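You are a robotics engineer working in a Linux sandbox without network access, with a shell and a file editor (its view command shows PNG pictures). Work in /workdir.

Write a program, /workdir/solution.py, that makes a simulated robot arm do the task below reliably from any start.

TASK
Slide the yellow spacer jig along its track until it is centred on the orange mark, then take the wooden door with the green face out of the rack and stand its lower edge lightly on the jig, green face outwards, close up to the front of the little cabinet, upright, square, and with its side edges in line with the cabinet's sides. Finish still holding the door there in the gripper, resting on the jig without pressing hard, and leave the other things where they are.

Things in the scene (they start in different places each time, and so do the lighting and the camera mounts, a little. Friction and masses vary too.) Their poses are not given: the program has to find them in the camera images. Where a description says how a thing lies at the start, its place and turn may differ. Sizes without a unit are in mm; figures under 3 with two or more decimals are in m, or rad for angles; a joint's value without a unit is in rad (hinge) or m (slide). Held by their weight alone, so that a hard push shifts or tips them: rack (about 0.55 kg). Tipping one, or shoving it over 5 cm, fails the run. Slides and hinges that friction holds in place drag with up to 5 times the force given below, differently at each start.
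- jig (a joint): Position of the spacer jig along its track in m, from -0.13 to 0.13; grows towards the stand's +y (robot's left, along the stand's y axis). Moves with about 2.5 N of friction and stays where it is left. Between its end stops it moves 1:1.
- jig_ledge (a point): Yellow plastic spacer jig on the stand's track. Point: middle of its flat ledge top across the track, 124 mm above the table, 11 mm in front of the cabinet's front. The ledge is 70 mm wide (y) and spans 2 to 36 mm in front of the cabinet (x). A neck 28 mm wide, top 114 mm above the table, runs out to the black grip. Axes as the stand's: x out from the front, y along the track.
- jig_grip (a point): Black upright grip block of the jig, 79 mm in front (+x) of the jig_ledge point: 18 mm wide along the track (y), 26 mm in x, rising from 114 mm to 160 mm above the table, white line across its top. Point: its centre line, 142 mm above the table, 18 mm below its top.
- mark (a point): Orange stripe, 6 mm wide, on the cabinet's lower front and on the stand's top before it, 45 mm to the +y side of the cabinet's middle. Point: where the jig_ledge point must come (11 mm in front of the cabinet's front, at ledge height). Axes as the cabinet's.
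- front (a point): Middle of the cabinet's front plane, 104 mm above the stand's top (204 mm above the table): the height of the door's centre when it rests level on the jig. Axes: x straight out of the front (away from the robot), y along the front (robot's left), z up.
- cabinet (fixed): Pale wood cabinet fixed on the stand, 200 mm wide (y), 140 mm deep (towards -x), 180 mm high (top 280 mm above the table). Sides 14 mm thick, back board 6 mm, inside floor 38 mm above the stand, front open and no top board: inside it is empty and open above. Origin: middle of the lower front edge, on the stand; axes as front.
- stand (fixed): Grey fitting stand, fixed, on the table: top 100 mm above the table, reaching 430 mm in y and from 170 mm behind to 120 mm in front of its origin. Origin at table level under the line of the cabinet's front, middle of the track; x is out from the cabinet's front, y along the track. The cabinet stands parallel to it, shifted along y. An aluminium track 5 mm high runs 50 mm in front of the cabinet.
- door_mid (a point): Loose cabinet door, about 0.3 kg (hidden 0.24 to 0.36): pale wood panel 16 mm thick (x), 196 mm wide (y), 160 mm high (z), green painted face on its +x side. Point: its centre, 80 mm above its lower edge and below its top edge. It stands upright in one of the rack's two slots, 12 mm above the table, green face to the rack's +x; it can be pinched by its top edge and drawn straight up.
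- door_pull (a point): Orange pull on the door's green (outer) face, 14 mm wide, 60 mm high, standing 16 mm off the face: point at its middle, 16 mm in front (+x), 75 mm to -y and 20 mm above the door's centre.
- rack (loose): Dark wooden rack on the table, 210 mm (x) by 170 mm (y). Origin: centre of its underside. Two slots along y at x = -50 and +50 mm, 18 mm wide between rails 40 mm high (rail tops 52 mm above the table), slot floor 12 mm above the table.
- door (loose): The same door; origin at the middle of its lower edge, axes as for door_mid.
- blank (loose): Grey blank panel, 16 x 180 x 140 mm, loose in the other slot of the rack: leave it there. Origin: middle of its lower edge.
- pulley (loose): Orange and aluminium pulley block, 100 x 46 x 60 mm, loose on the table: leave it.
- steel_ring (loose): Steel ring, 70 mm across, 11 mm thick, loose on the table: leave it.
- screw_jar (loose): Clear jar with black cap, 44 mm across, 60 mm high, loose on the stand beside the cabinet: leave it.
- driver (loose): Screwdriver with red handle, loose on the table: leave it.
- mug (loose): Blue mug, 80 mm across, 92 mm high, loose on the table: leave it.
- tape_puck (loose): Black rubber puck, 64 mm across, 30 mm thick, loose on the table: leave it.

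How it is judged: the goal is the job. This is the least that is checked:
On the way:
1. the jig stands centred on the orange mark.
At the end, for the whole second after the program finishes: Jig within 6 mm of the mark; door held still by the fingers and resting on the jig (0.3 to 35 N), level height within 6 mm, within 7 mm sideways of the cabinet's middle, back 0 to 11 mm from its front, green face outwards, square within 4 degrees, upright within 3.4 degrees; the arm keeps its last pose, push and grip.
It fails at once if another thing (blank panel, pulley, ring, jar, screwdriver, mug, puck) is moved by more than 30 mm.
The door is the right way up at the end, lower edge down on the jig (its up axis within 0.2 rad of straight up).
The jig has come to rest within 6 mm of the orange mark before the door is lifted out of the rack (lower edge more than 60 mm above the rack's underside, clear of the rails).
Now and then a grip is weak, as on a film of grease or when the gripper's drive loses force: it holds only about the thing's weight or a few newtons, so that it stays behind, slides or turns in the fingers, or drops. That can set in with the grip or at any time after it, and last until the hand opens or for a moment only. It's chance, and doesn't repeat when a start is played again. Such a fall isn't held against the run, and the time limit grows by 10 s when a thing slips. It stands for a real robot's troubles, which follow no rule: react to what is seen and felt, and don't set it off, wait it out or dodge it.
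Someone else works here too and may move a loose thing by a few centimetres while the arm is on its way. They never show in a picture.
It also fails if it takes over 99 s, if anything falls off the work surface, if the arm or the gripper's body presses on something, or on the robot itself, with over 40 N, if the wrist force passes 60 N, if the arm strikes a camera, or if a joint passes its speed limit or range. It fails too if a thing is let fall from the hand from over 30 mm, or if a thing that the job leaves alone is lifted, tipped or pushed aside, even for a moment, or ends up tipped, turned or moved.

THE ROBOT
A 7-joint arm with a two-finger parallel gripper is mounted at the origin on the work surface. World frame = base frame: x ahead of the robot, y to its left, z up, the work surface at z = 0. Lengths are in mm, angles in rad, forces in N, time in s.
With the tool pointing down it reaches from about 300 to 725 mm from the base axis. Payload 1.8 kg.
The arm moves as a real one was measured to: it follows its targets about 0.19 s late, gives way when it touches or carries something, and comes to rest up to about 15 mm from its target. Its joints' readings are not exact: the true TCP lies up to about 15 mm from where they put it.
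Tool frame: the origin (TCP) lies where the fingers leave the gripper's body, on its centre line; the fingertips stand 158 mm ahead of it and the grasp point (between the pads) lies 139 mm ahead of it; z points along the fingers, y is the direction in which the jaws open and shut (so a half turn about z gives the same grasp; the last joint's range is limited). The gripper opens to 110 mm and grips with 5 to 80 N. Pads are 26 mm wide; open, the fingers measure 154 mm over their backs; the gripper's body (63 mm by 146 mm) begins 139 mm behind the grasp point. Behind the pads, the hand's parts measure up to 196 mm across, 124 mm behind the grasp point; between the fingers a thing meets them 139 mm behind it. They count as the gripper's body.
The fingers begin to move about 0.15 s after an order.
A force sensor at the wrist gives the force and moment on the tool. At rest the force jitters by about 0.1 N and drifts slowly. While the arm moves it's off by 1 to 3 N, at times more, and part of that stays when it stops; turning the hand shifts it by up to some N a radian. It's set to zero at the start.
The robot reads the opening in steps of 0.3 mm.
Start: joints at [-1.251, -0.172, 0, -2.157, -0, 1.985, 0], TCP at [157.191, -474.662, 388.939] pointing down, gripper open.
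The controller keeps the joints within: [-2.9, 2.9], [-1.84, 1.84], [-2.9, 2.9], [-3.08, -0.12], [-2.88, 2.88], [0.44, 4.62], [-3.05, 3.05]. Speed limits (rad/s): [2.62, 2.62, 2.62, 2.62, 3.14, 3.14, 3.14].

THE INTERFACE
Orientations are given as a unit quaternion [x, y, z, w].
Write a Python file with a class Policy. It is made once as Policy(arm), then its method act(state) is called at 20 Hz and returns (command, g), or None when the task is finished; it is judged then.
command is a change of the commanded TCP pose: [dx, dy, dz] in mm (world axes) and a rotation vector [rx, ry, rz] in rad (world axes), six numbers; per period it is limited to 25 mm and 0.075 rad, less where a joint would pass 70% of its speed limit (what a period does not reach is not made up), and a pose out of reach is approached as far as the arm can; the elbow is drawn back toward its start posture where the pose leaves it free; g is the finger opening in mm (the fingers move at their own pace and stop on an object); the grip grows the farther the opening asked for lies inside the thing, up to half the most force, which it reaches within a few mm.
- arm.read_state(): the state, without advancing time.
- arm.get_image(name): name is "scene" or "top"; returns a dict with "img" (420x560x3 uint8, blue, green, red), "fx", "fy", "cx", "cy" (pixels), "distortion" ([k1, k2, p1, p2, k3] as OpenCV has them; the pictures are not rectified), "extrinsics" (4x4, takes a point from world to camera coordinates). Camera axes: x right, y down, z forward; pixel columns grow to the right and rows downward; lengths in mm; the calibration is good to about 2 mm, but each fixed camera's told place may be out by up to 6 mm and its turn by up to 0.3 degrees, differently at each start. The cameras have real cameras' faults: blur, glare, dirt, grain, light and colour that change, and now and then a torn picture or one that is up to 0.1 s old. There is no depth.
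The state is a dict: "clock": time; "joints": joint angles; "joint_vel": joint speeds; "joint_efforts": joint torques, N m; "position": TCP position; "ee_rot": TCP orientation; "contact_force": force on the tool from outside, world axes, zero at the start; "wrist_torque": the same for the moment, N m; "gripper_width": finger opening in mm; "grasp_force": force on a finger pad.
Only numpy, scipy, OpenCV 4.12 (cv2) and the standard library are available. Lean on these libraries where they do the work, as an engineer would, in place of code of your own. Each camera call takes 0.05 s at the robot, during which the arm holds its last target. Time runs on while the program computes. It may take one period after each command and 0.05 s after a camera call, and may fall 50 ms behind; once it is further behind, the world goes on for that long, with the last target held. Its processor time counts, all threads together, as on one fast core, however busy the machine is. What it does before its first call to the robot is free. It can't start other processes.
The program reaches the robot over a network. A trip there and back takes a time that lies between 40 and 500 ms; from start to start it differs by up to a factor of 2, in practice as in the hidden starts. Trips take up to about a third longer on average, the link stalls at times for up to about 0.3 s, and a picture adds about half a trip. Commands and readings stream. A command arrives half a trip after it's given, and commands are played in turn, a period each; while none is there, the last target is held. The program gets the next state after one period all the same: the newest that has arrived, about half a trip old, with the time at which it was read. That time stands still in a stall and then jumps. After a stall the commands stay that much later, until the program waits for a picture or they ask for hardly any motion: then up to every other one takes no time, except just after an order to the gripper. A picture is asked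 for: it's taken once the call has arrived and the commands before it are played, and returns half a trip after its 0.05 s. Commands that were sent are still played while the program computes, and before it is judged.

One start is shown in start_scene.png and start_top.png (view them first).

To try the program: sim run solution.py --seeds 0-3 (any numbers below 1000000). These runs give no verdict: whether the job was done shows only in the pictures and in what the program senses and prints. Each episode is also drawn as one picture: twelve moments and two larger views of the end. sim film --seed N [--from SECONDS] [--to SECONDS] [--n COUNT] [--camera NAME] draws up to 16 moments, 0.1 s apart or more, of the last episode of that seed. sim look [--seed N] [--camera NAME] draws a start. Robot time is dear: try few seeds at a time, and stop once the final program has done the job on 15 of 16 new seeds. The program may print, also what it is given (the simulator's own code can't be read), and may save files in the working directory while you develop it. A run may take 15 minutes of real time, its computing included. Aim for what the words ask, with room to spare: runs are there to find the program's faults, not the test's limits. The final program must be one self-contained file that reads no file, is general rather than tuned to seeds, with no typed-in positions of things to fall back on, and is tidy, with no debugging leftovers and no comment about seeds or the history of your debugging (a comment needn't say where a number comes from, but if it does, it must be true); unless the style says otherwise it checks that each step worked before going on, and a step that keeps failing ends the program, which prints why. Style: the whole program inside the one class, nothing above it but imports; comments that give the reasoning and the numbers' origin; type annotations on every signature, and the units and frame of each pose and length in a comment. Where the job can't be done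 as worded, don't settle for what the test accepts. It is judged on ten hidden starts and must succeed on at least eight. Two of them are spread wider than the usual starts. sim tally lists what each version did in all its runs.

View /workdir/start_scene.png

View /workdir/start_top.png

```bash
cd /workdir; ls -la; sim --help; sim run --help; sim look --help; sim film --help; nproc; python3 -V; python3 -c "import scipy,numpy,cv2;print(scipy.__version__,numpy.__version__,cv2.__version__)"
```

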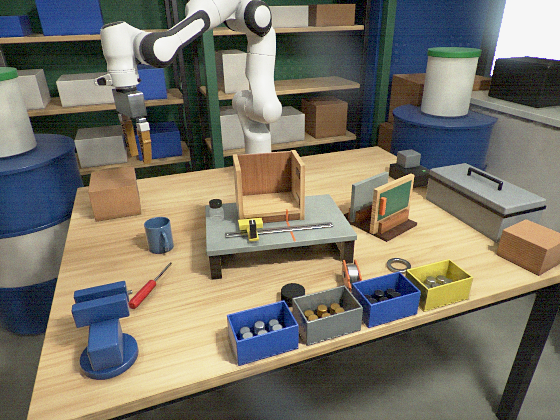

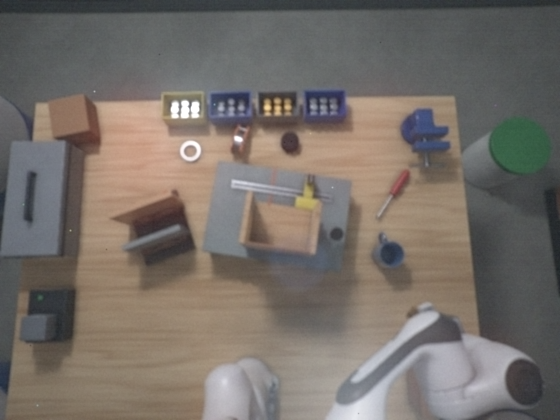

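```text
total 724
drwxr-xr-x  3 agent agent   4096 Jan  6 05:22 .
drwxr-xr-x 23 root  root    4096 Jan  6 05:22 ..
drwxr-xr-x  2 agent agent   4096 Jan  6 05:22 pics
-rw-r--r--  1 agent agent 469722 Jan  1  1970 start_scene.png
-rw-r--r--  1 agent agent 257722 Jan  1  1970 start_top.png
usage: sim [-h] {run,look,film,tally} ...

positional arguments:
  {run,look,film,tally}

options:
  -h, --help            show this help message and exit
usage: sim run [-h] [--seeds SEEDS] [--film] program

positional arguments:
  program

options:
  -h, --help     show this help message and exit
  --seeds SEEDS
  --film
usage: sim look [-h] [--seed SEED] [--camera CAMERA]

options:
  -h, --help       show this help message and exit
  --seed SEED
  --camera CAMERA
usage: sim film [-h] [--seed SEED] [--from START] [--to STOP] [--n N]
                [--camera CAMERA]

options:
  -h, --help       show this help message and exit
  --seed SEED
  --from START
  --to STOP
  --n N
  --camera CAMERA
4
Python 3.13.15
1.16.1 2.3.5 4.12.0
```

```bash
cd /workdir; mkdir -p data; cat > grab.py <<'E'
import numpy as np, pickle, time, os
class Policy:
    def __init__(s, arm):
        s.arm=arm
        st=arm.read_state(); print(st)
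        ims={}
        for k in range(3):
            for n in ('scene','top'):
                ims.setdefault(n,[]).append(arm.get_image(n))
                print(n, arm.read_state()['clock'])
        for n in ims: print({k:v for k,v in ims[n][0].items() if k!='img'})
        i=0
        while os.path.exists(f'data/g{i}.pkl'): i+=1
        pickle.dump(ims,open(f'data/g{i}.pkl','wb')); print('saved',i)
    def act(s,st):
        return None
E
time sim run grab.py --seeds 0-1; ls pics data; sim tally
```

```bash
cd /workdir; sim look --seed 2; sim look --seed 2 --camera top; sim look --seed 2 --camera foo; ls -la pics
```

```text
seed 0: ran (5.89 s)
  peaks (forces smoothed over 0.04 s; joint_speed as a share of its limit): {'wrist_N': 0.1, 'joint_speed': 0.0}
  printed:
    {'clock': 0.0, 'joints': array([-1.25100327e+00, -1.70145198e-01,  6.10107352e-06, -2.15625590e+00,
           -1.96300100e-07,  1.98496324e+00,  5.86125730e-06]), 'joint_vel': array([-1.19117242e-03, -9.55268435e-04, -1.03667440e-03, -7.39134517e-05,
            4.94865101e-04,  2.46426767e-03,  8.12481375e-04]), 'joint_efforts': array([-8.69413377e-03, -2.71591238e+01, -1.77449579e-01,  2.51650766e+01,
            7.46215370e-01,  2.63277214e+00,  5.63651913e-02]), 'position': array([ 157.25902345, -474.8639313 ,  388.35675679]), 'ee_rot': array([ 8.10669447e-01, -5.85503816e-01, -4.65462063e-04, -3.35426618e-04]), 'contact_force': array([0., 0., 0.]), 'wrist_torque': array([-0.00139752, -0.00090397, -0.0021021 ]), 'grasp_force': 0.0, 'gripper_width': 110.432}
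    scene 0.5167
    top 1.325
    scene 2.0583
    top 2.8417
    scene 3.5417
    top 4.3667
    {'fx': 403.15333333333336, 'fy': 403.27583333333337, 'cx': 281.72249999999997, 'cy': 209.98416666666665, 'distortion': array([0., 0., 0., 0., 0.]), 'extrinsics': array([[ 3.34556103e-01,  9.42350349e-01,  6.93071202e-03,
            -6.81213914e+01],
           [ 4.24426795e-01, -1.44106769e-01, -8.93921213e-01,
            -1.21249031e+02],
           [-8.41388204e-01,  3.02008377e-01, -4.48170537e-01,
             1.75858363e+03],
           [ 0.00000000e+00,  0.00000000e+00,  0.00000000e+00,
             1.00000000e+00]])}
    {'fx': 381.5233333333333, 'fy': 381.5233333333333, 'cx': 279.5, 'cy': 209.5, 'distortion': array([-0.05,  0.06,  0.  ,  0.  ,  0.  ]), 'extrinsics': array([[ 1.09012184e-02, -9.99940341e-01,  6.91106603e-04,
            -1.17344464e+02],
           [-9.83579106e-01, -1.08473615e-02, -1.80151263e-01,
             5.48515695e+02],
           [ 1.80148013e-01,  1.28411026e-03, -9.83638676e-01,
             1.19528233e+03],
           [ 0.00000000e+00,  0.00000000e+00,  0.00000000e+00,
             1.00000000e+00]])}
    saved 1
seed 1: ran (4.42 s)
  peaks (forces smoothed over 0.04 s; joint_speed as a share of its limit): {'wrist_N': 0.1, 'joint_speed': 0.0}
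  printed:
    {'clock': 0.0, 'joints': array([-1.25099951e+00, -1.70141760e-01,  8.68472972e-07, -2.15625963e+00,
            8.63614688e-07,  1.98497317e+00, -1.55499093e-06]), 'joint_vel': array([-0.00100477, -0.00048187,  0.0013953 ,  0.00102883,  0.00065487,
            0.0014967 ,  0.00117768]), 'joint_efforts': array([-7.43067742e-03, -2.71497225e+01, -1.72930024e-01,  2.51762678e+01,
            7.54589942e-01,  2.63638290e+00,  5.62179920e-02]), 'position': array([ 157.258787  , -474.86514031,  388.3541435 ]), 'ee_rot': array([ 8.10671083e-01, -5.85501552e-01, -4.63802112e-04, -3.35375622e-04]), 'contact_force': array([0., 0., 0.]), 'wrist_torque': array([ 0.00207437, -0.00474607,  0.00140417]), 'grasp_force': 0.0, 'gripper_width': 110.432}
    scene 0.3417
    top 0.9083
    scene 1.4083
    top 1.95
    scene 2.4583
    top 2.9667
    {'fx': 403.15333333333336, 'fy': 403.27583333333337, 'cx': 281.72249999999997, 'cy': 209.98416666666665, 'distortion': array([0., 0., 0., 0., 0.]), 'extrinsics': array([[ 3.38276945e-01,  9.40888646e-01, -1.72413434e-02,
            -7.23213437e+01],
           [ 4.39297844e-01, -1.74090025e-01, -8.81311561e-01,
            -1.56497537e+02],
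           [-8.32217588e-01,  2.90553297e-01, -4.72220995e-01,
             1.73613305e+03],
           [ 0.00000000e+00,  0.00000000e+00,  0.00000000e+00,
             1.00000000e+00]])}
    {'fx': 381.5233333333333, 'fy': 381.5233333333333, 'cx': 279.5, 'cy': 209.5, 'distortion': array([-0.05,  0.06,  0.  ,  0.  ,  0.  ]), 'extrinsics': array([[ 1.41145771e-02, -9.99537305e-01,  2.69435486e-02,
            -1.30643279e+02],
           [-9.82522901e-01, -1.88661171e-02, -1.85183204e-01,
             5.50087006e+02],
           [ 1.85605840e-01, -2.38588710e-02, -9.82334580e-01,
             1.17182444e+03],
           [ 0.00000000e+00,  0.00000000e+00,  0.00000000e+00,
             1.00000000e+00]])}
    saved 0
2 run
data:
g0.pkl
g1.pkl

pics:
version 1, grab.py: 2 runs, on seeds 0-1; peak wrist force 0 N, highest fall 0 mm, largest shift of a thing to be left alone 0 mm
The program as it stands hasn't run.

real	0m5.708s
user	0m0.029s
sys	0m0.000s
```

```text
picture: /workdir/pics/look_1.png
picture: /workdir/pics/look_2.png
total 608
drwxr-xr-x 2 agent agent   4096 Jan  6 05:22 .
drwxr-xr-x 4 agent agent   4096 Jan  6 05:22 ..
-rw-r--r-- 1 agent agent 340916 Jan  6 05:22 look_1.png
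-rw-r--r-- 1 agent agent 269864 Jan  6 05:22 look_2.png
refused: cameras: scene, top
```

```bash
cd /workdir; cat > grab.py <<'E'
import numpy as np, pickle, time, os
class Policy:
    def __init__(s, arm):
        s.arm=arm
        ims={}
        for k in range(2):
            for n in ('scene','top'):
                ims.setdefault(n,[]).append(arm.get_image(n))
        i=int(abs(ims['top'][0]['extrinsics'][0,3])*1000)
        pickle.dump(ims,open(f'data/s{i}.pkl','wb')); print('saved',i, arm.read_state()['clock'])
    def act(s,st):
        return None
E
sim run grab.py --seeds 2-11 > log; grep -E "seed|saved" log
python3 - <<'E'
import re,os
t=open('log').read()
for s,i in re.findall(r'seed (\d+):.*?saved (\d+)',t,re.S): os.rename(f'data/s{i}.pkl',f'data/seed{s}.pkl')
os.rename('data/g1.pkl','data/seed0.pkl');os.rename('data/g0.pkl','data/seed1.pkl')
import pickle,cv2,numpy as np
for n in ('scene','top'):
    ims=[pickle.load(open(f'data/seed{s}.pkl','rb'))[n][0]['img'] for s in range(12)]
    cv2.imwrite(f'pics/all_{n}.png',np.vstack([np.hstack(ims[i*3:i*3+3]) for i in range(4)]))
E
```

View /workdir/pics/all_scene.png

View /workdir/pics/all_top.png

```text
seed 2: ran (3.88 s)
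    saved 82897 2.3833
seed 3: ran (3.89 s)
    saved 124248 2.3667
seed 4: ran (3.28 s)
    saved 105840 1.8417
seed 5: ran (3.7 s)
    saved 118251 2.2083
seed 6: ran (4.3 s)
    saved 132241 2.775
seed 7: ran (3.42 s)
    saved 107683 1.9583
seed 8: ran (3.67 s)
    saved 122029 2.1833
seed 9: ran (4.31 s)
    saved 105272 2.7917
seed 10: ran (3.67 s)
    saved 64126 2.1833
seed 11: ran (3.48 s)
    saved 89711 1.9833
```

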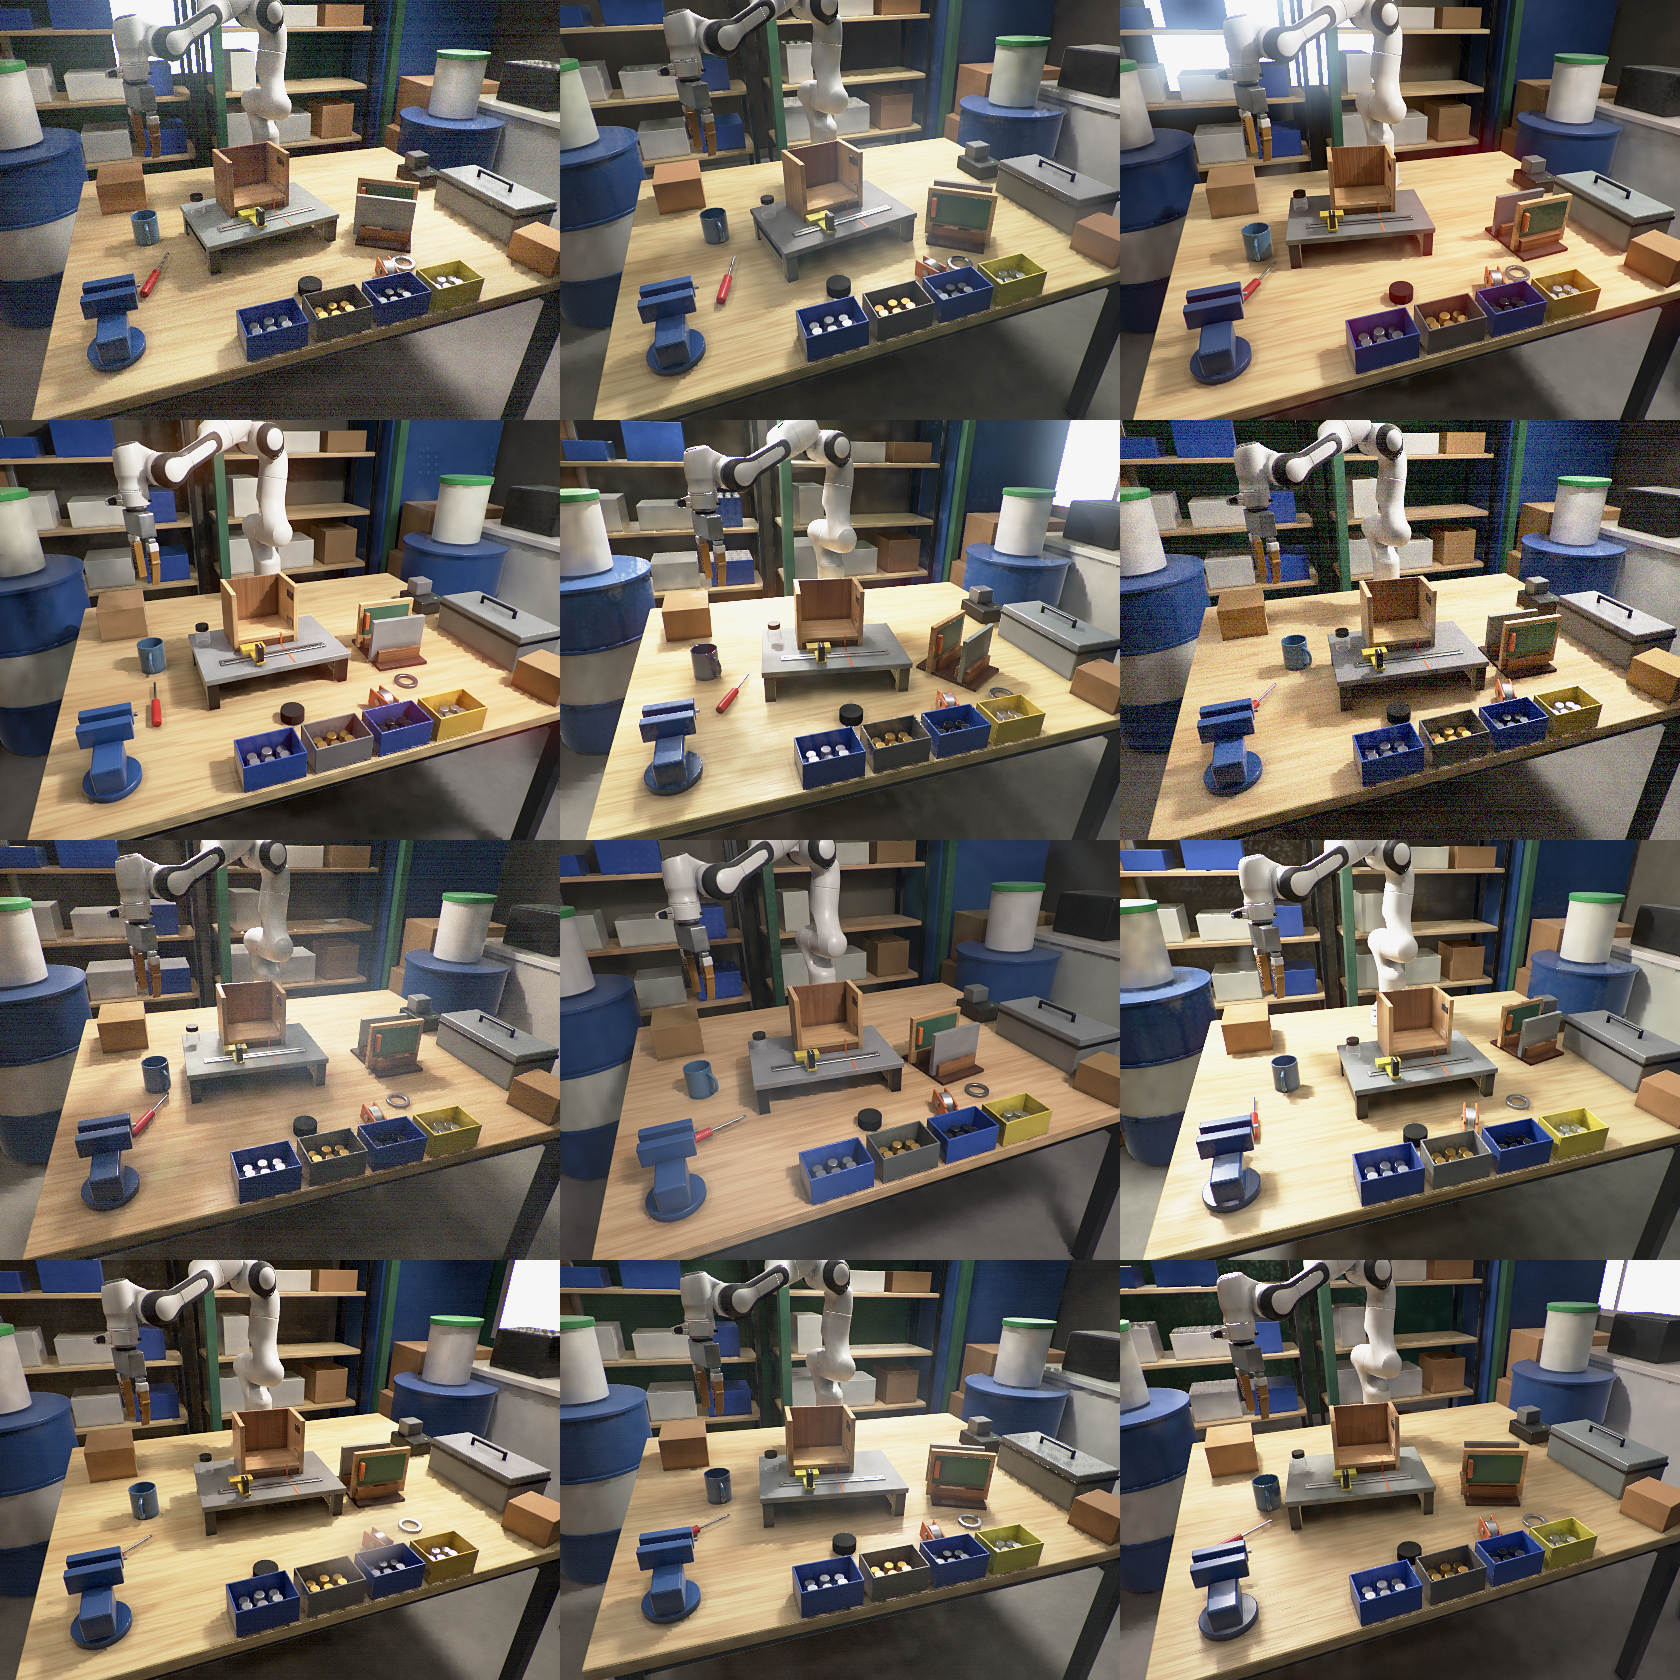

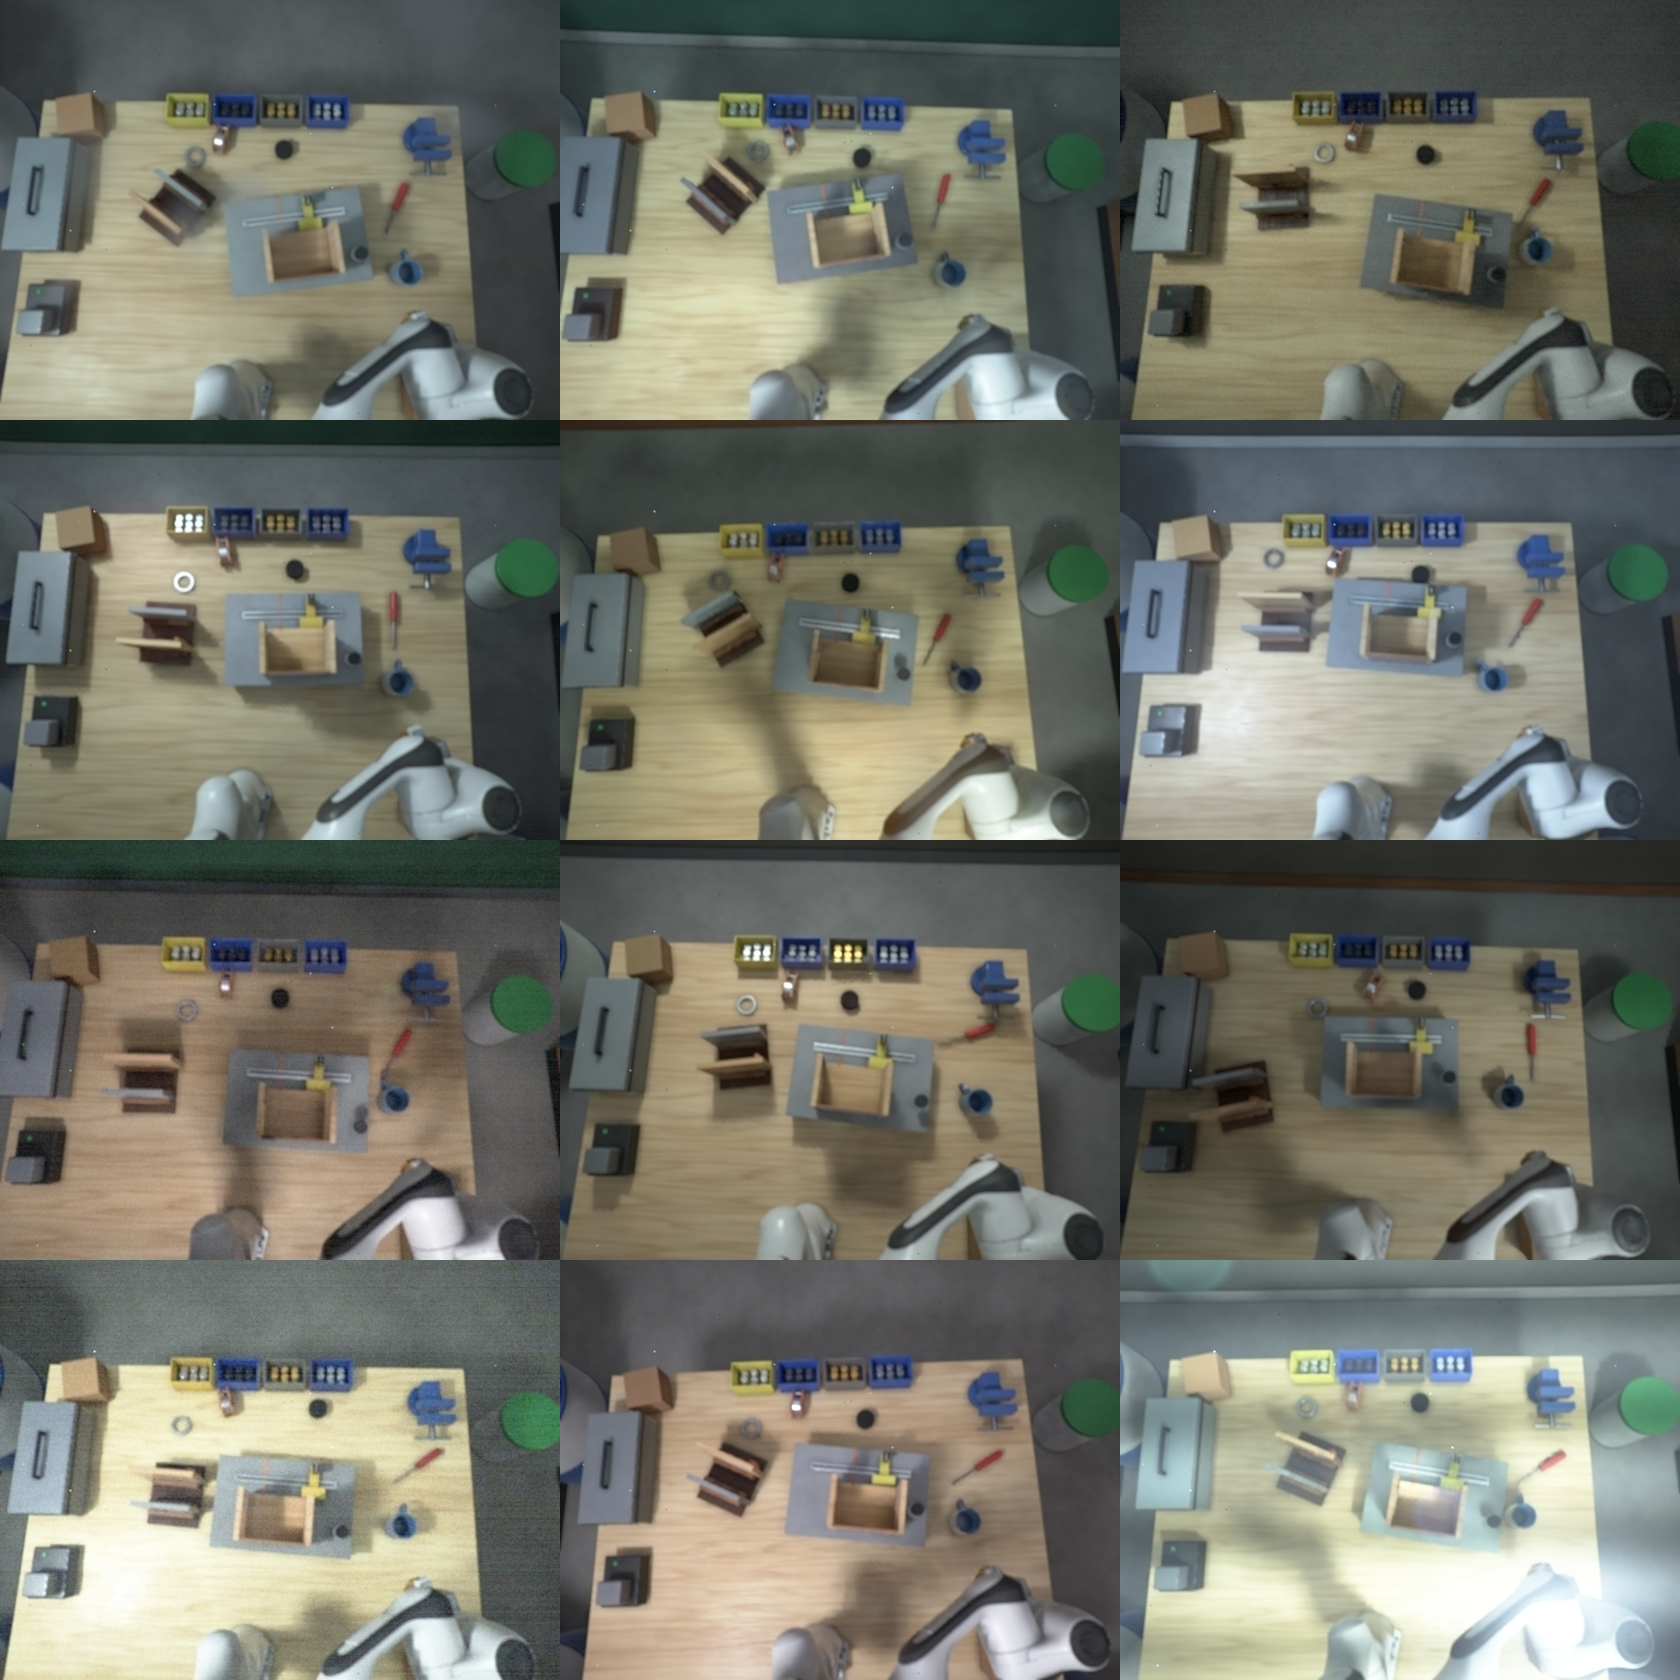

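```bash
cd /workdir; cat > util.py <<'E'
import pickle,cv2,numpy as np
def load(s): return pickle.load(open(f'data/seed{s}.pkl','rb'))
def crop(im,x0,y0,x1,y1,k): return cv2.resize(im[y0:y1,x0:x1],None,fx=k,fy=k,interpolation=cv2.INTER_CUBIC)
E
python3 - <<'E'
from util import *
o=[]
for s in (1,7,3):
    d=load(s); im=np.mean([x['img'] for x in d['scene']],0).astype('uint8')
    o.append(crop(im,175,135,445,285,6) if s!=3 else crop(im,175,145,445,295,6))
cv2.imwrite('pics/z.png',np.vstack(o[:2]))
o=[]
for s in (1,3):
    d=load(s); im=np.mean([x['img'] for x in d['top']],0).astype('uint8')
    o.append(crop(im,105,145,375,295,6))
cv2.imwrite('pics/z2.png',np.vstack(o[:2]))
for n in ('scene','top'):
  for s in range(12):
    E=load(s)[n][0]['extrinsics']; print(n,(-E[:3,:3].T@E[:3,3]).round())
E
```

View /workdir/pics/z.png

View /workdir/pics/z2.png

```text
scene [1554. -484.  680.]
scene [1538. -464.  681.]
scene [1526. -458.  675.]
scene [1543. -458.  675.]
scene [1567. -468.  670.]
scene [1566. -463.  677.]
scene [1556. -456.  685.]
scene [1529. -478.  655.]
scene [1553. -445.  674.]
scene [1525. -464.  684.]
scene [1565. -471.  658.]
scene [1536. -469.  688.]
top [ 325. -113. 1275.]
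top [ 325.  -92. 1257.]
top [ 323. -121. 1258.]
top [ 352. -124. 1291.]
top [ 342. -121. 1280.]
top [ 329. -113. 1288.]
top [ 320. -108. 1255.]
top [ 310. -113. 1265.]
top [ 325.  -99. 1291.]
top [ 340. -118. 1273.]
top [ 321. -120. 1277.]
top [ 336. -112. 1291.]
```

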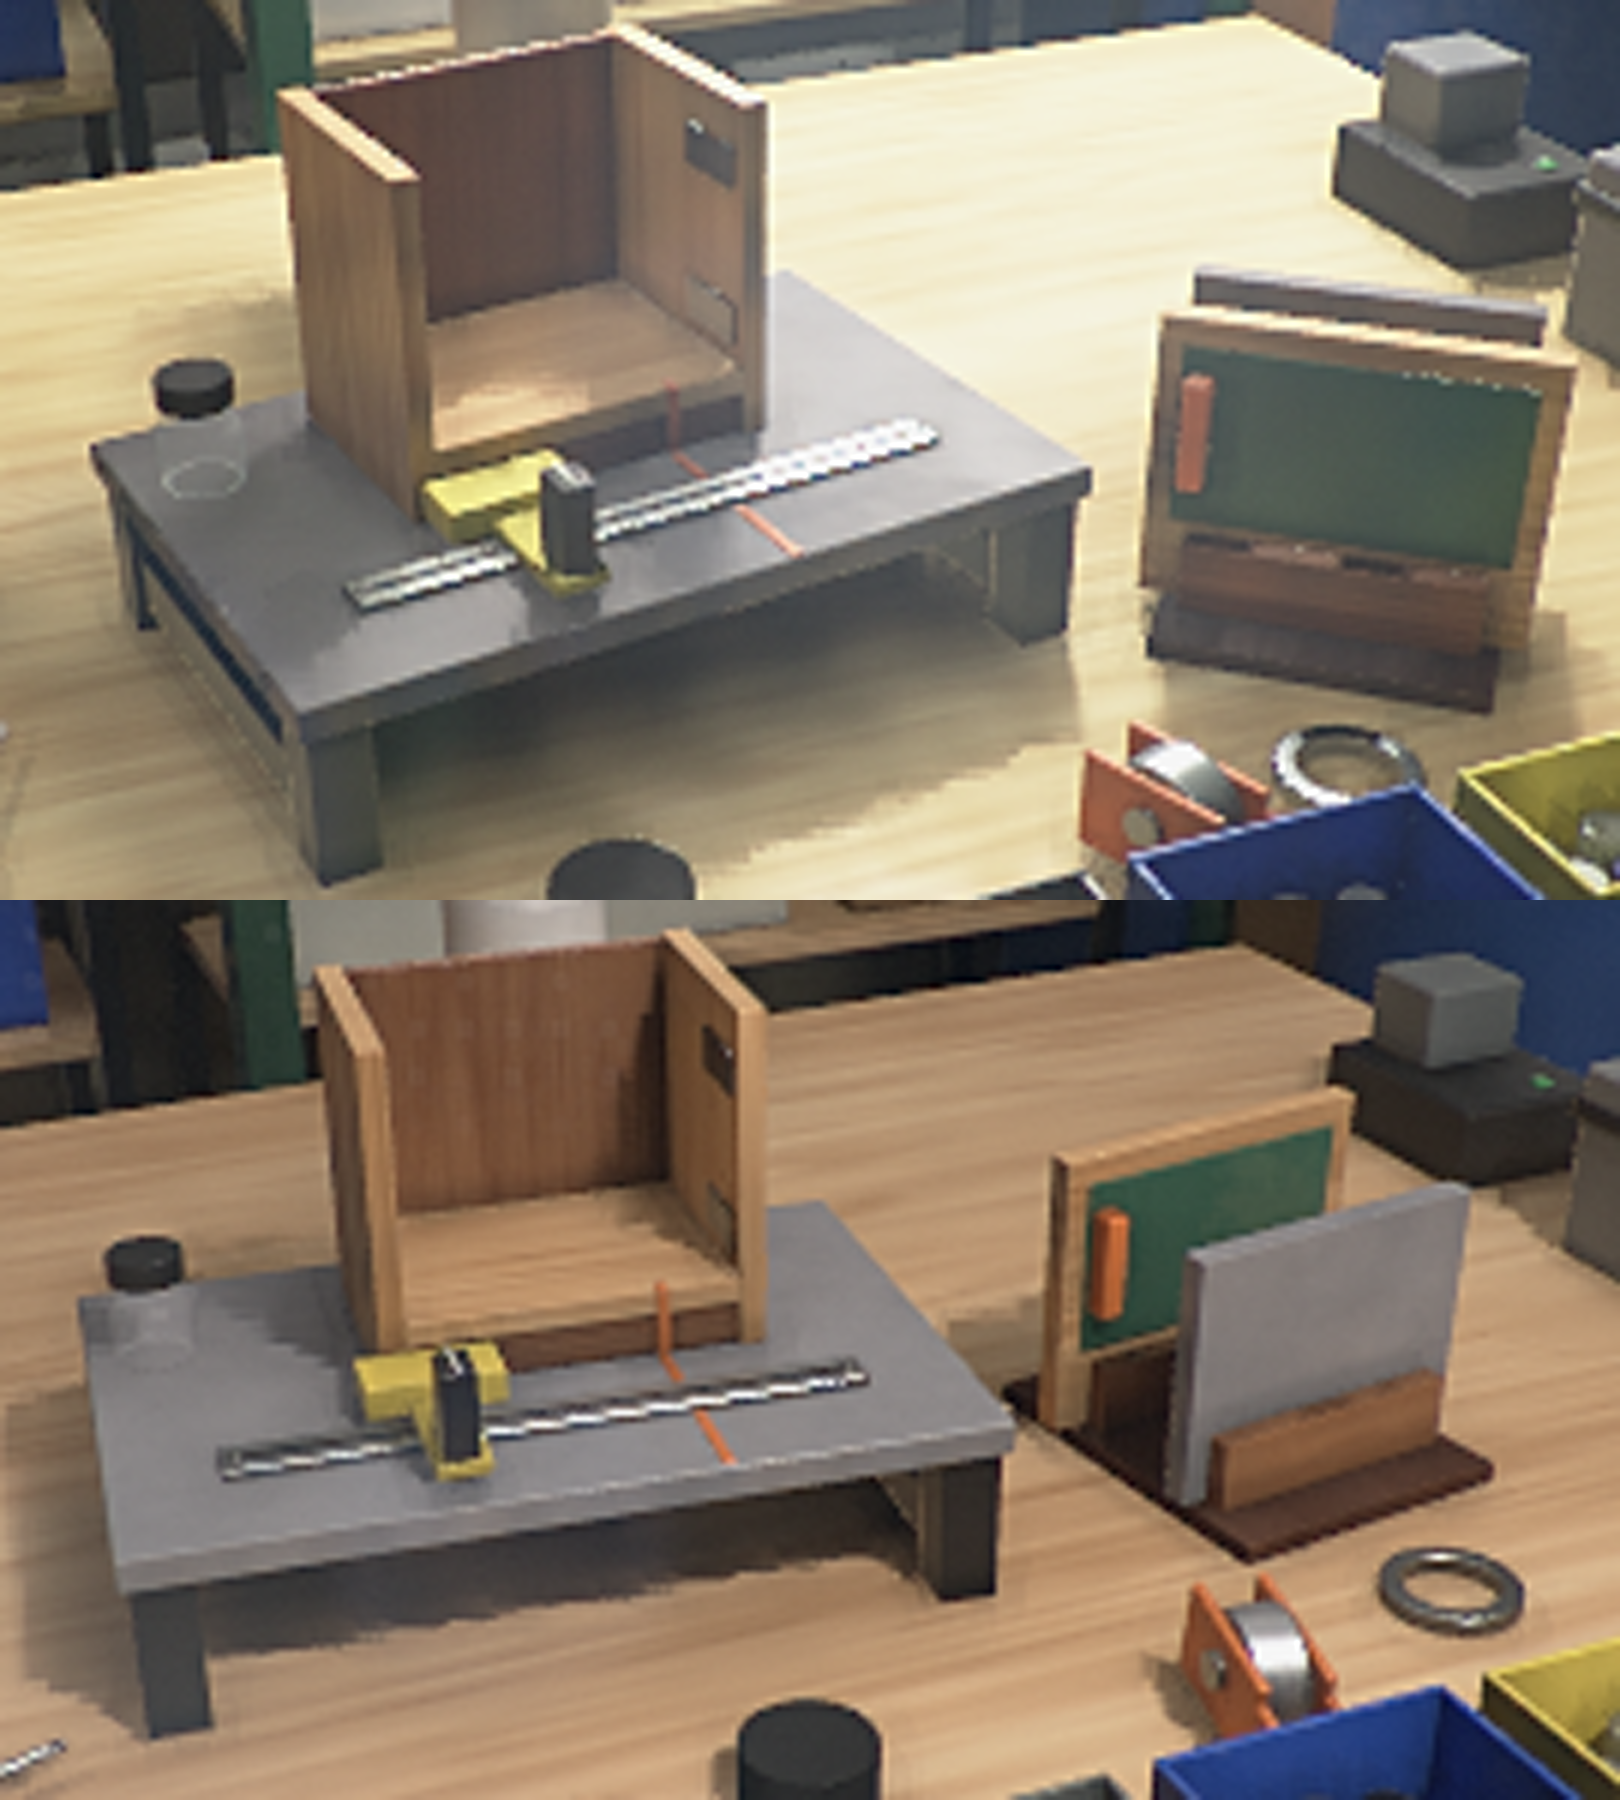

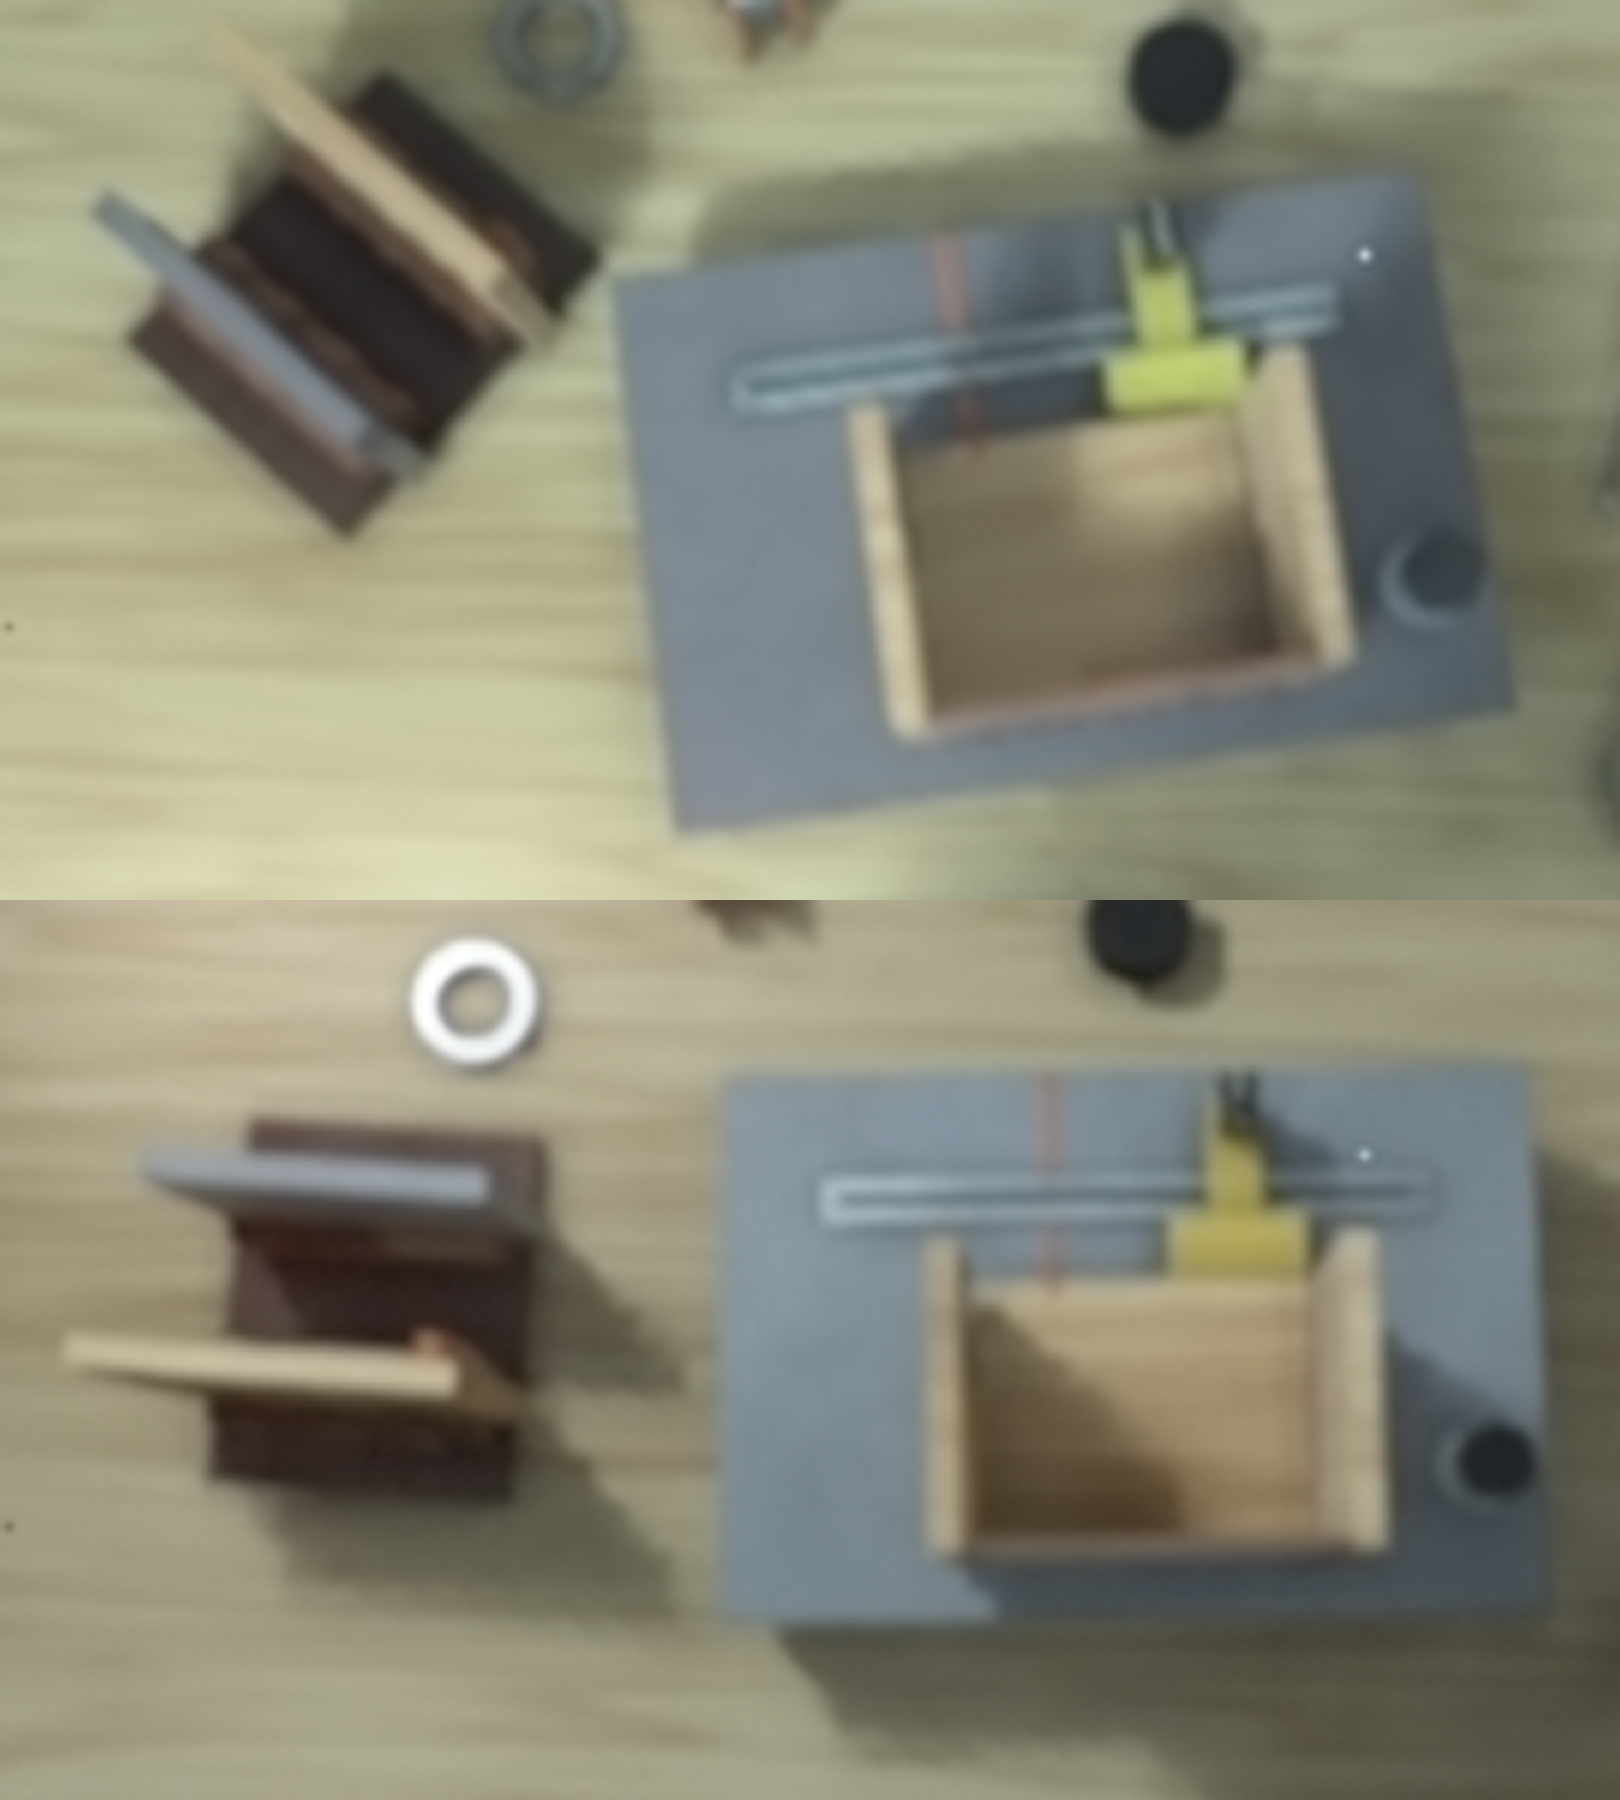

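```bash
cd /workdir; python3 - <<'E'
from util import *
o=[]
for s in (1,7,3,10):
    d=load(s); im=np.mean([x['img'] for x in d['scene']],0).astype('uint8')
    o.append(crop(im,95,40,175,175,6))
a=np.hstack(o)
o=[]
for s in (0,4,8,11):
    d=load(s); im=np.mean([x['img'] for x in d['scene']],0).astype('uint8')
    o.append(crop(im,350,145,446,280,5))
cv2.imwrite('pics/z.png',np.vstack([a,np.hstack(o)]))
E
```

View /workdir/pics/z.png

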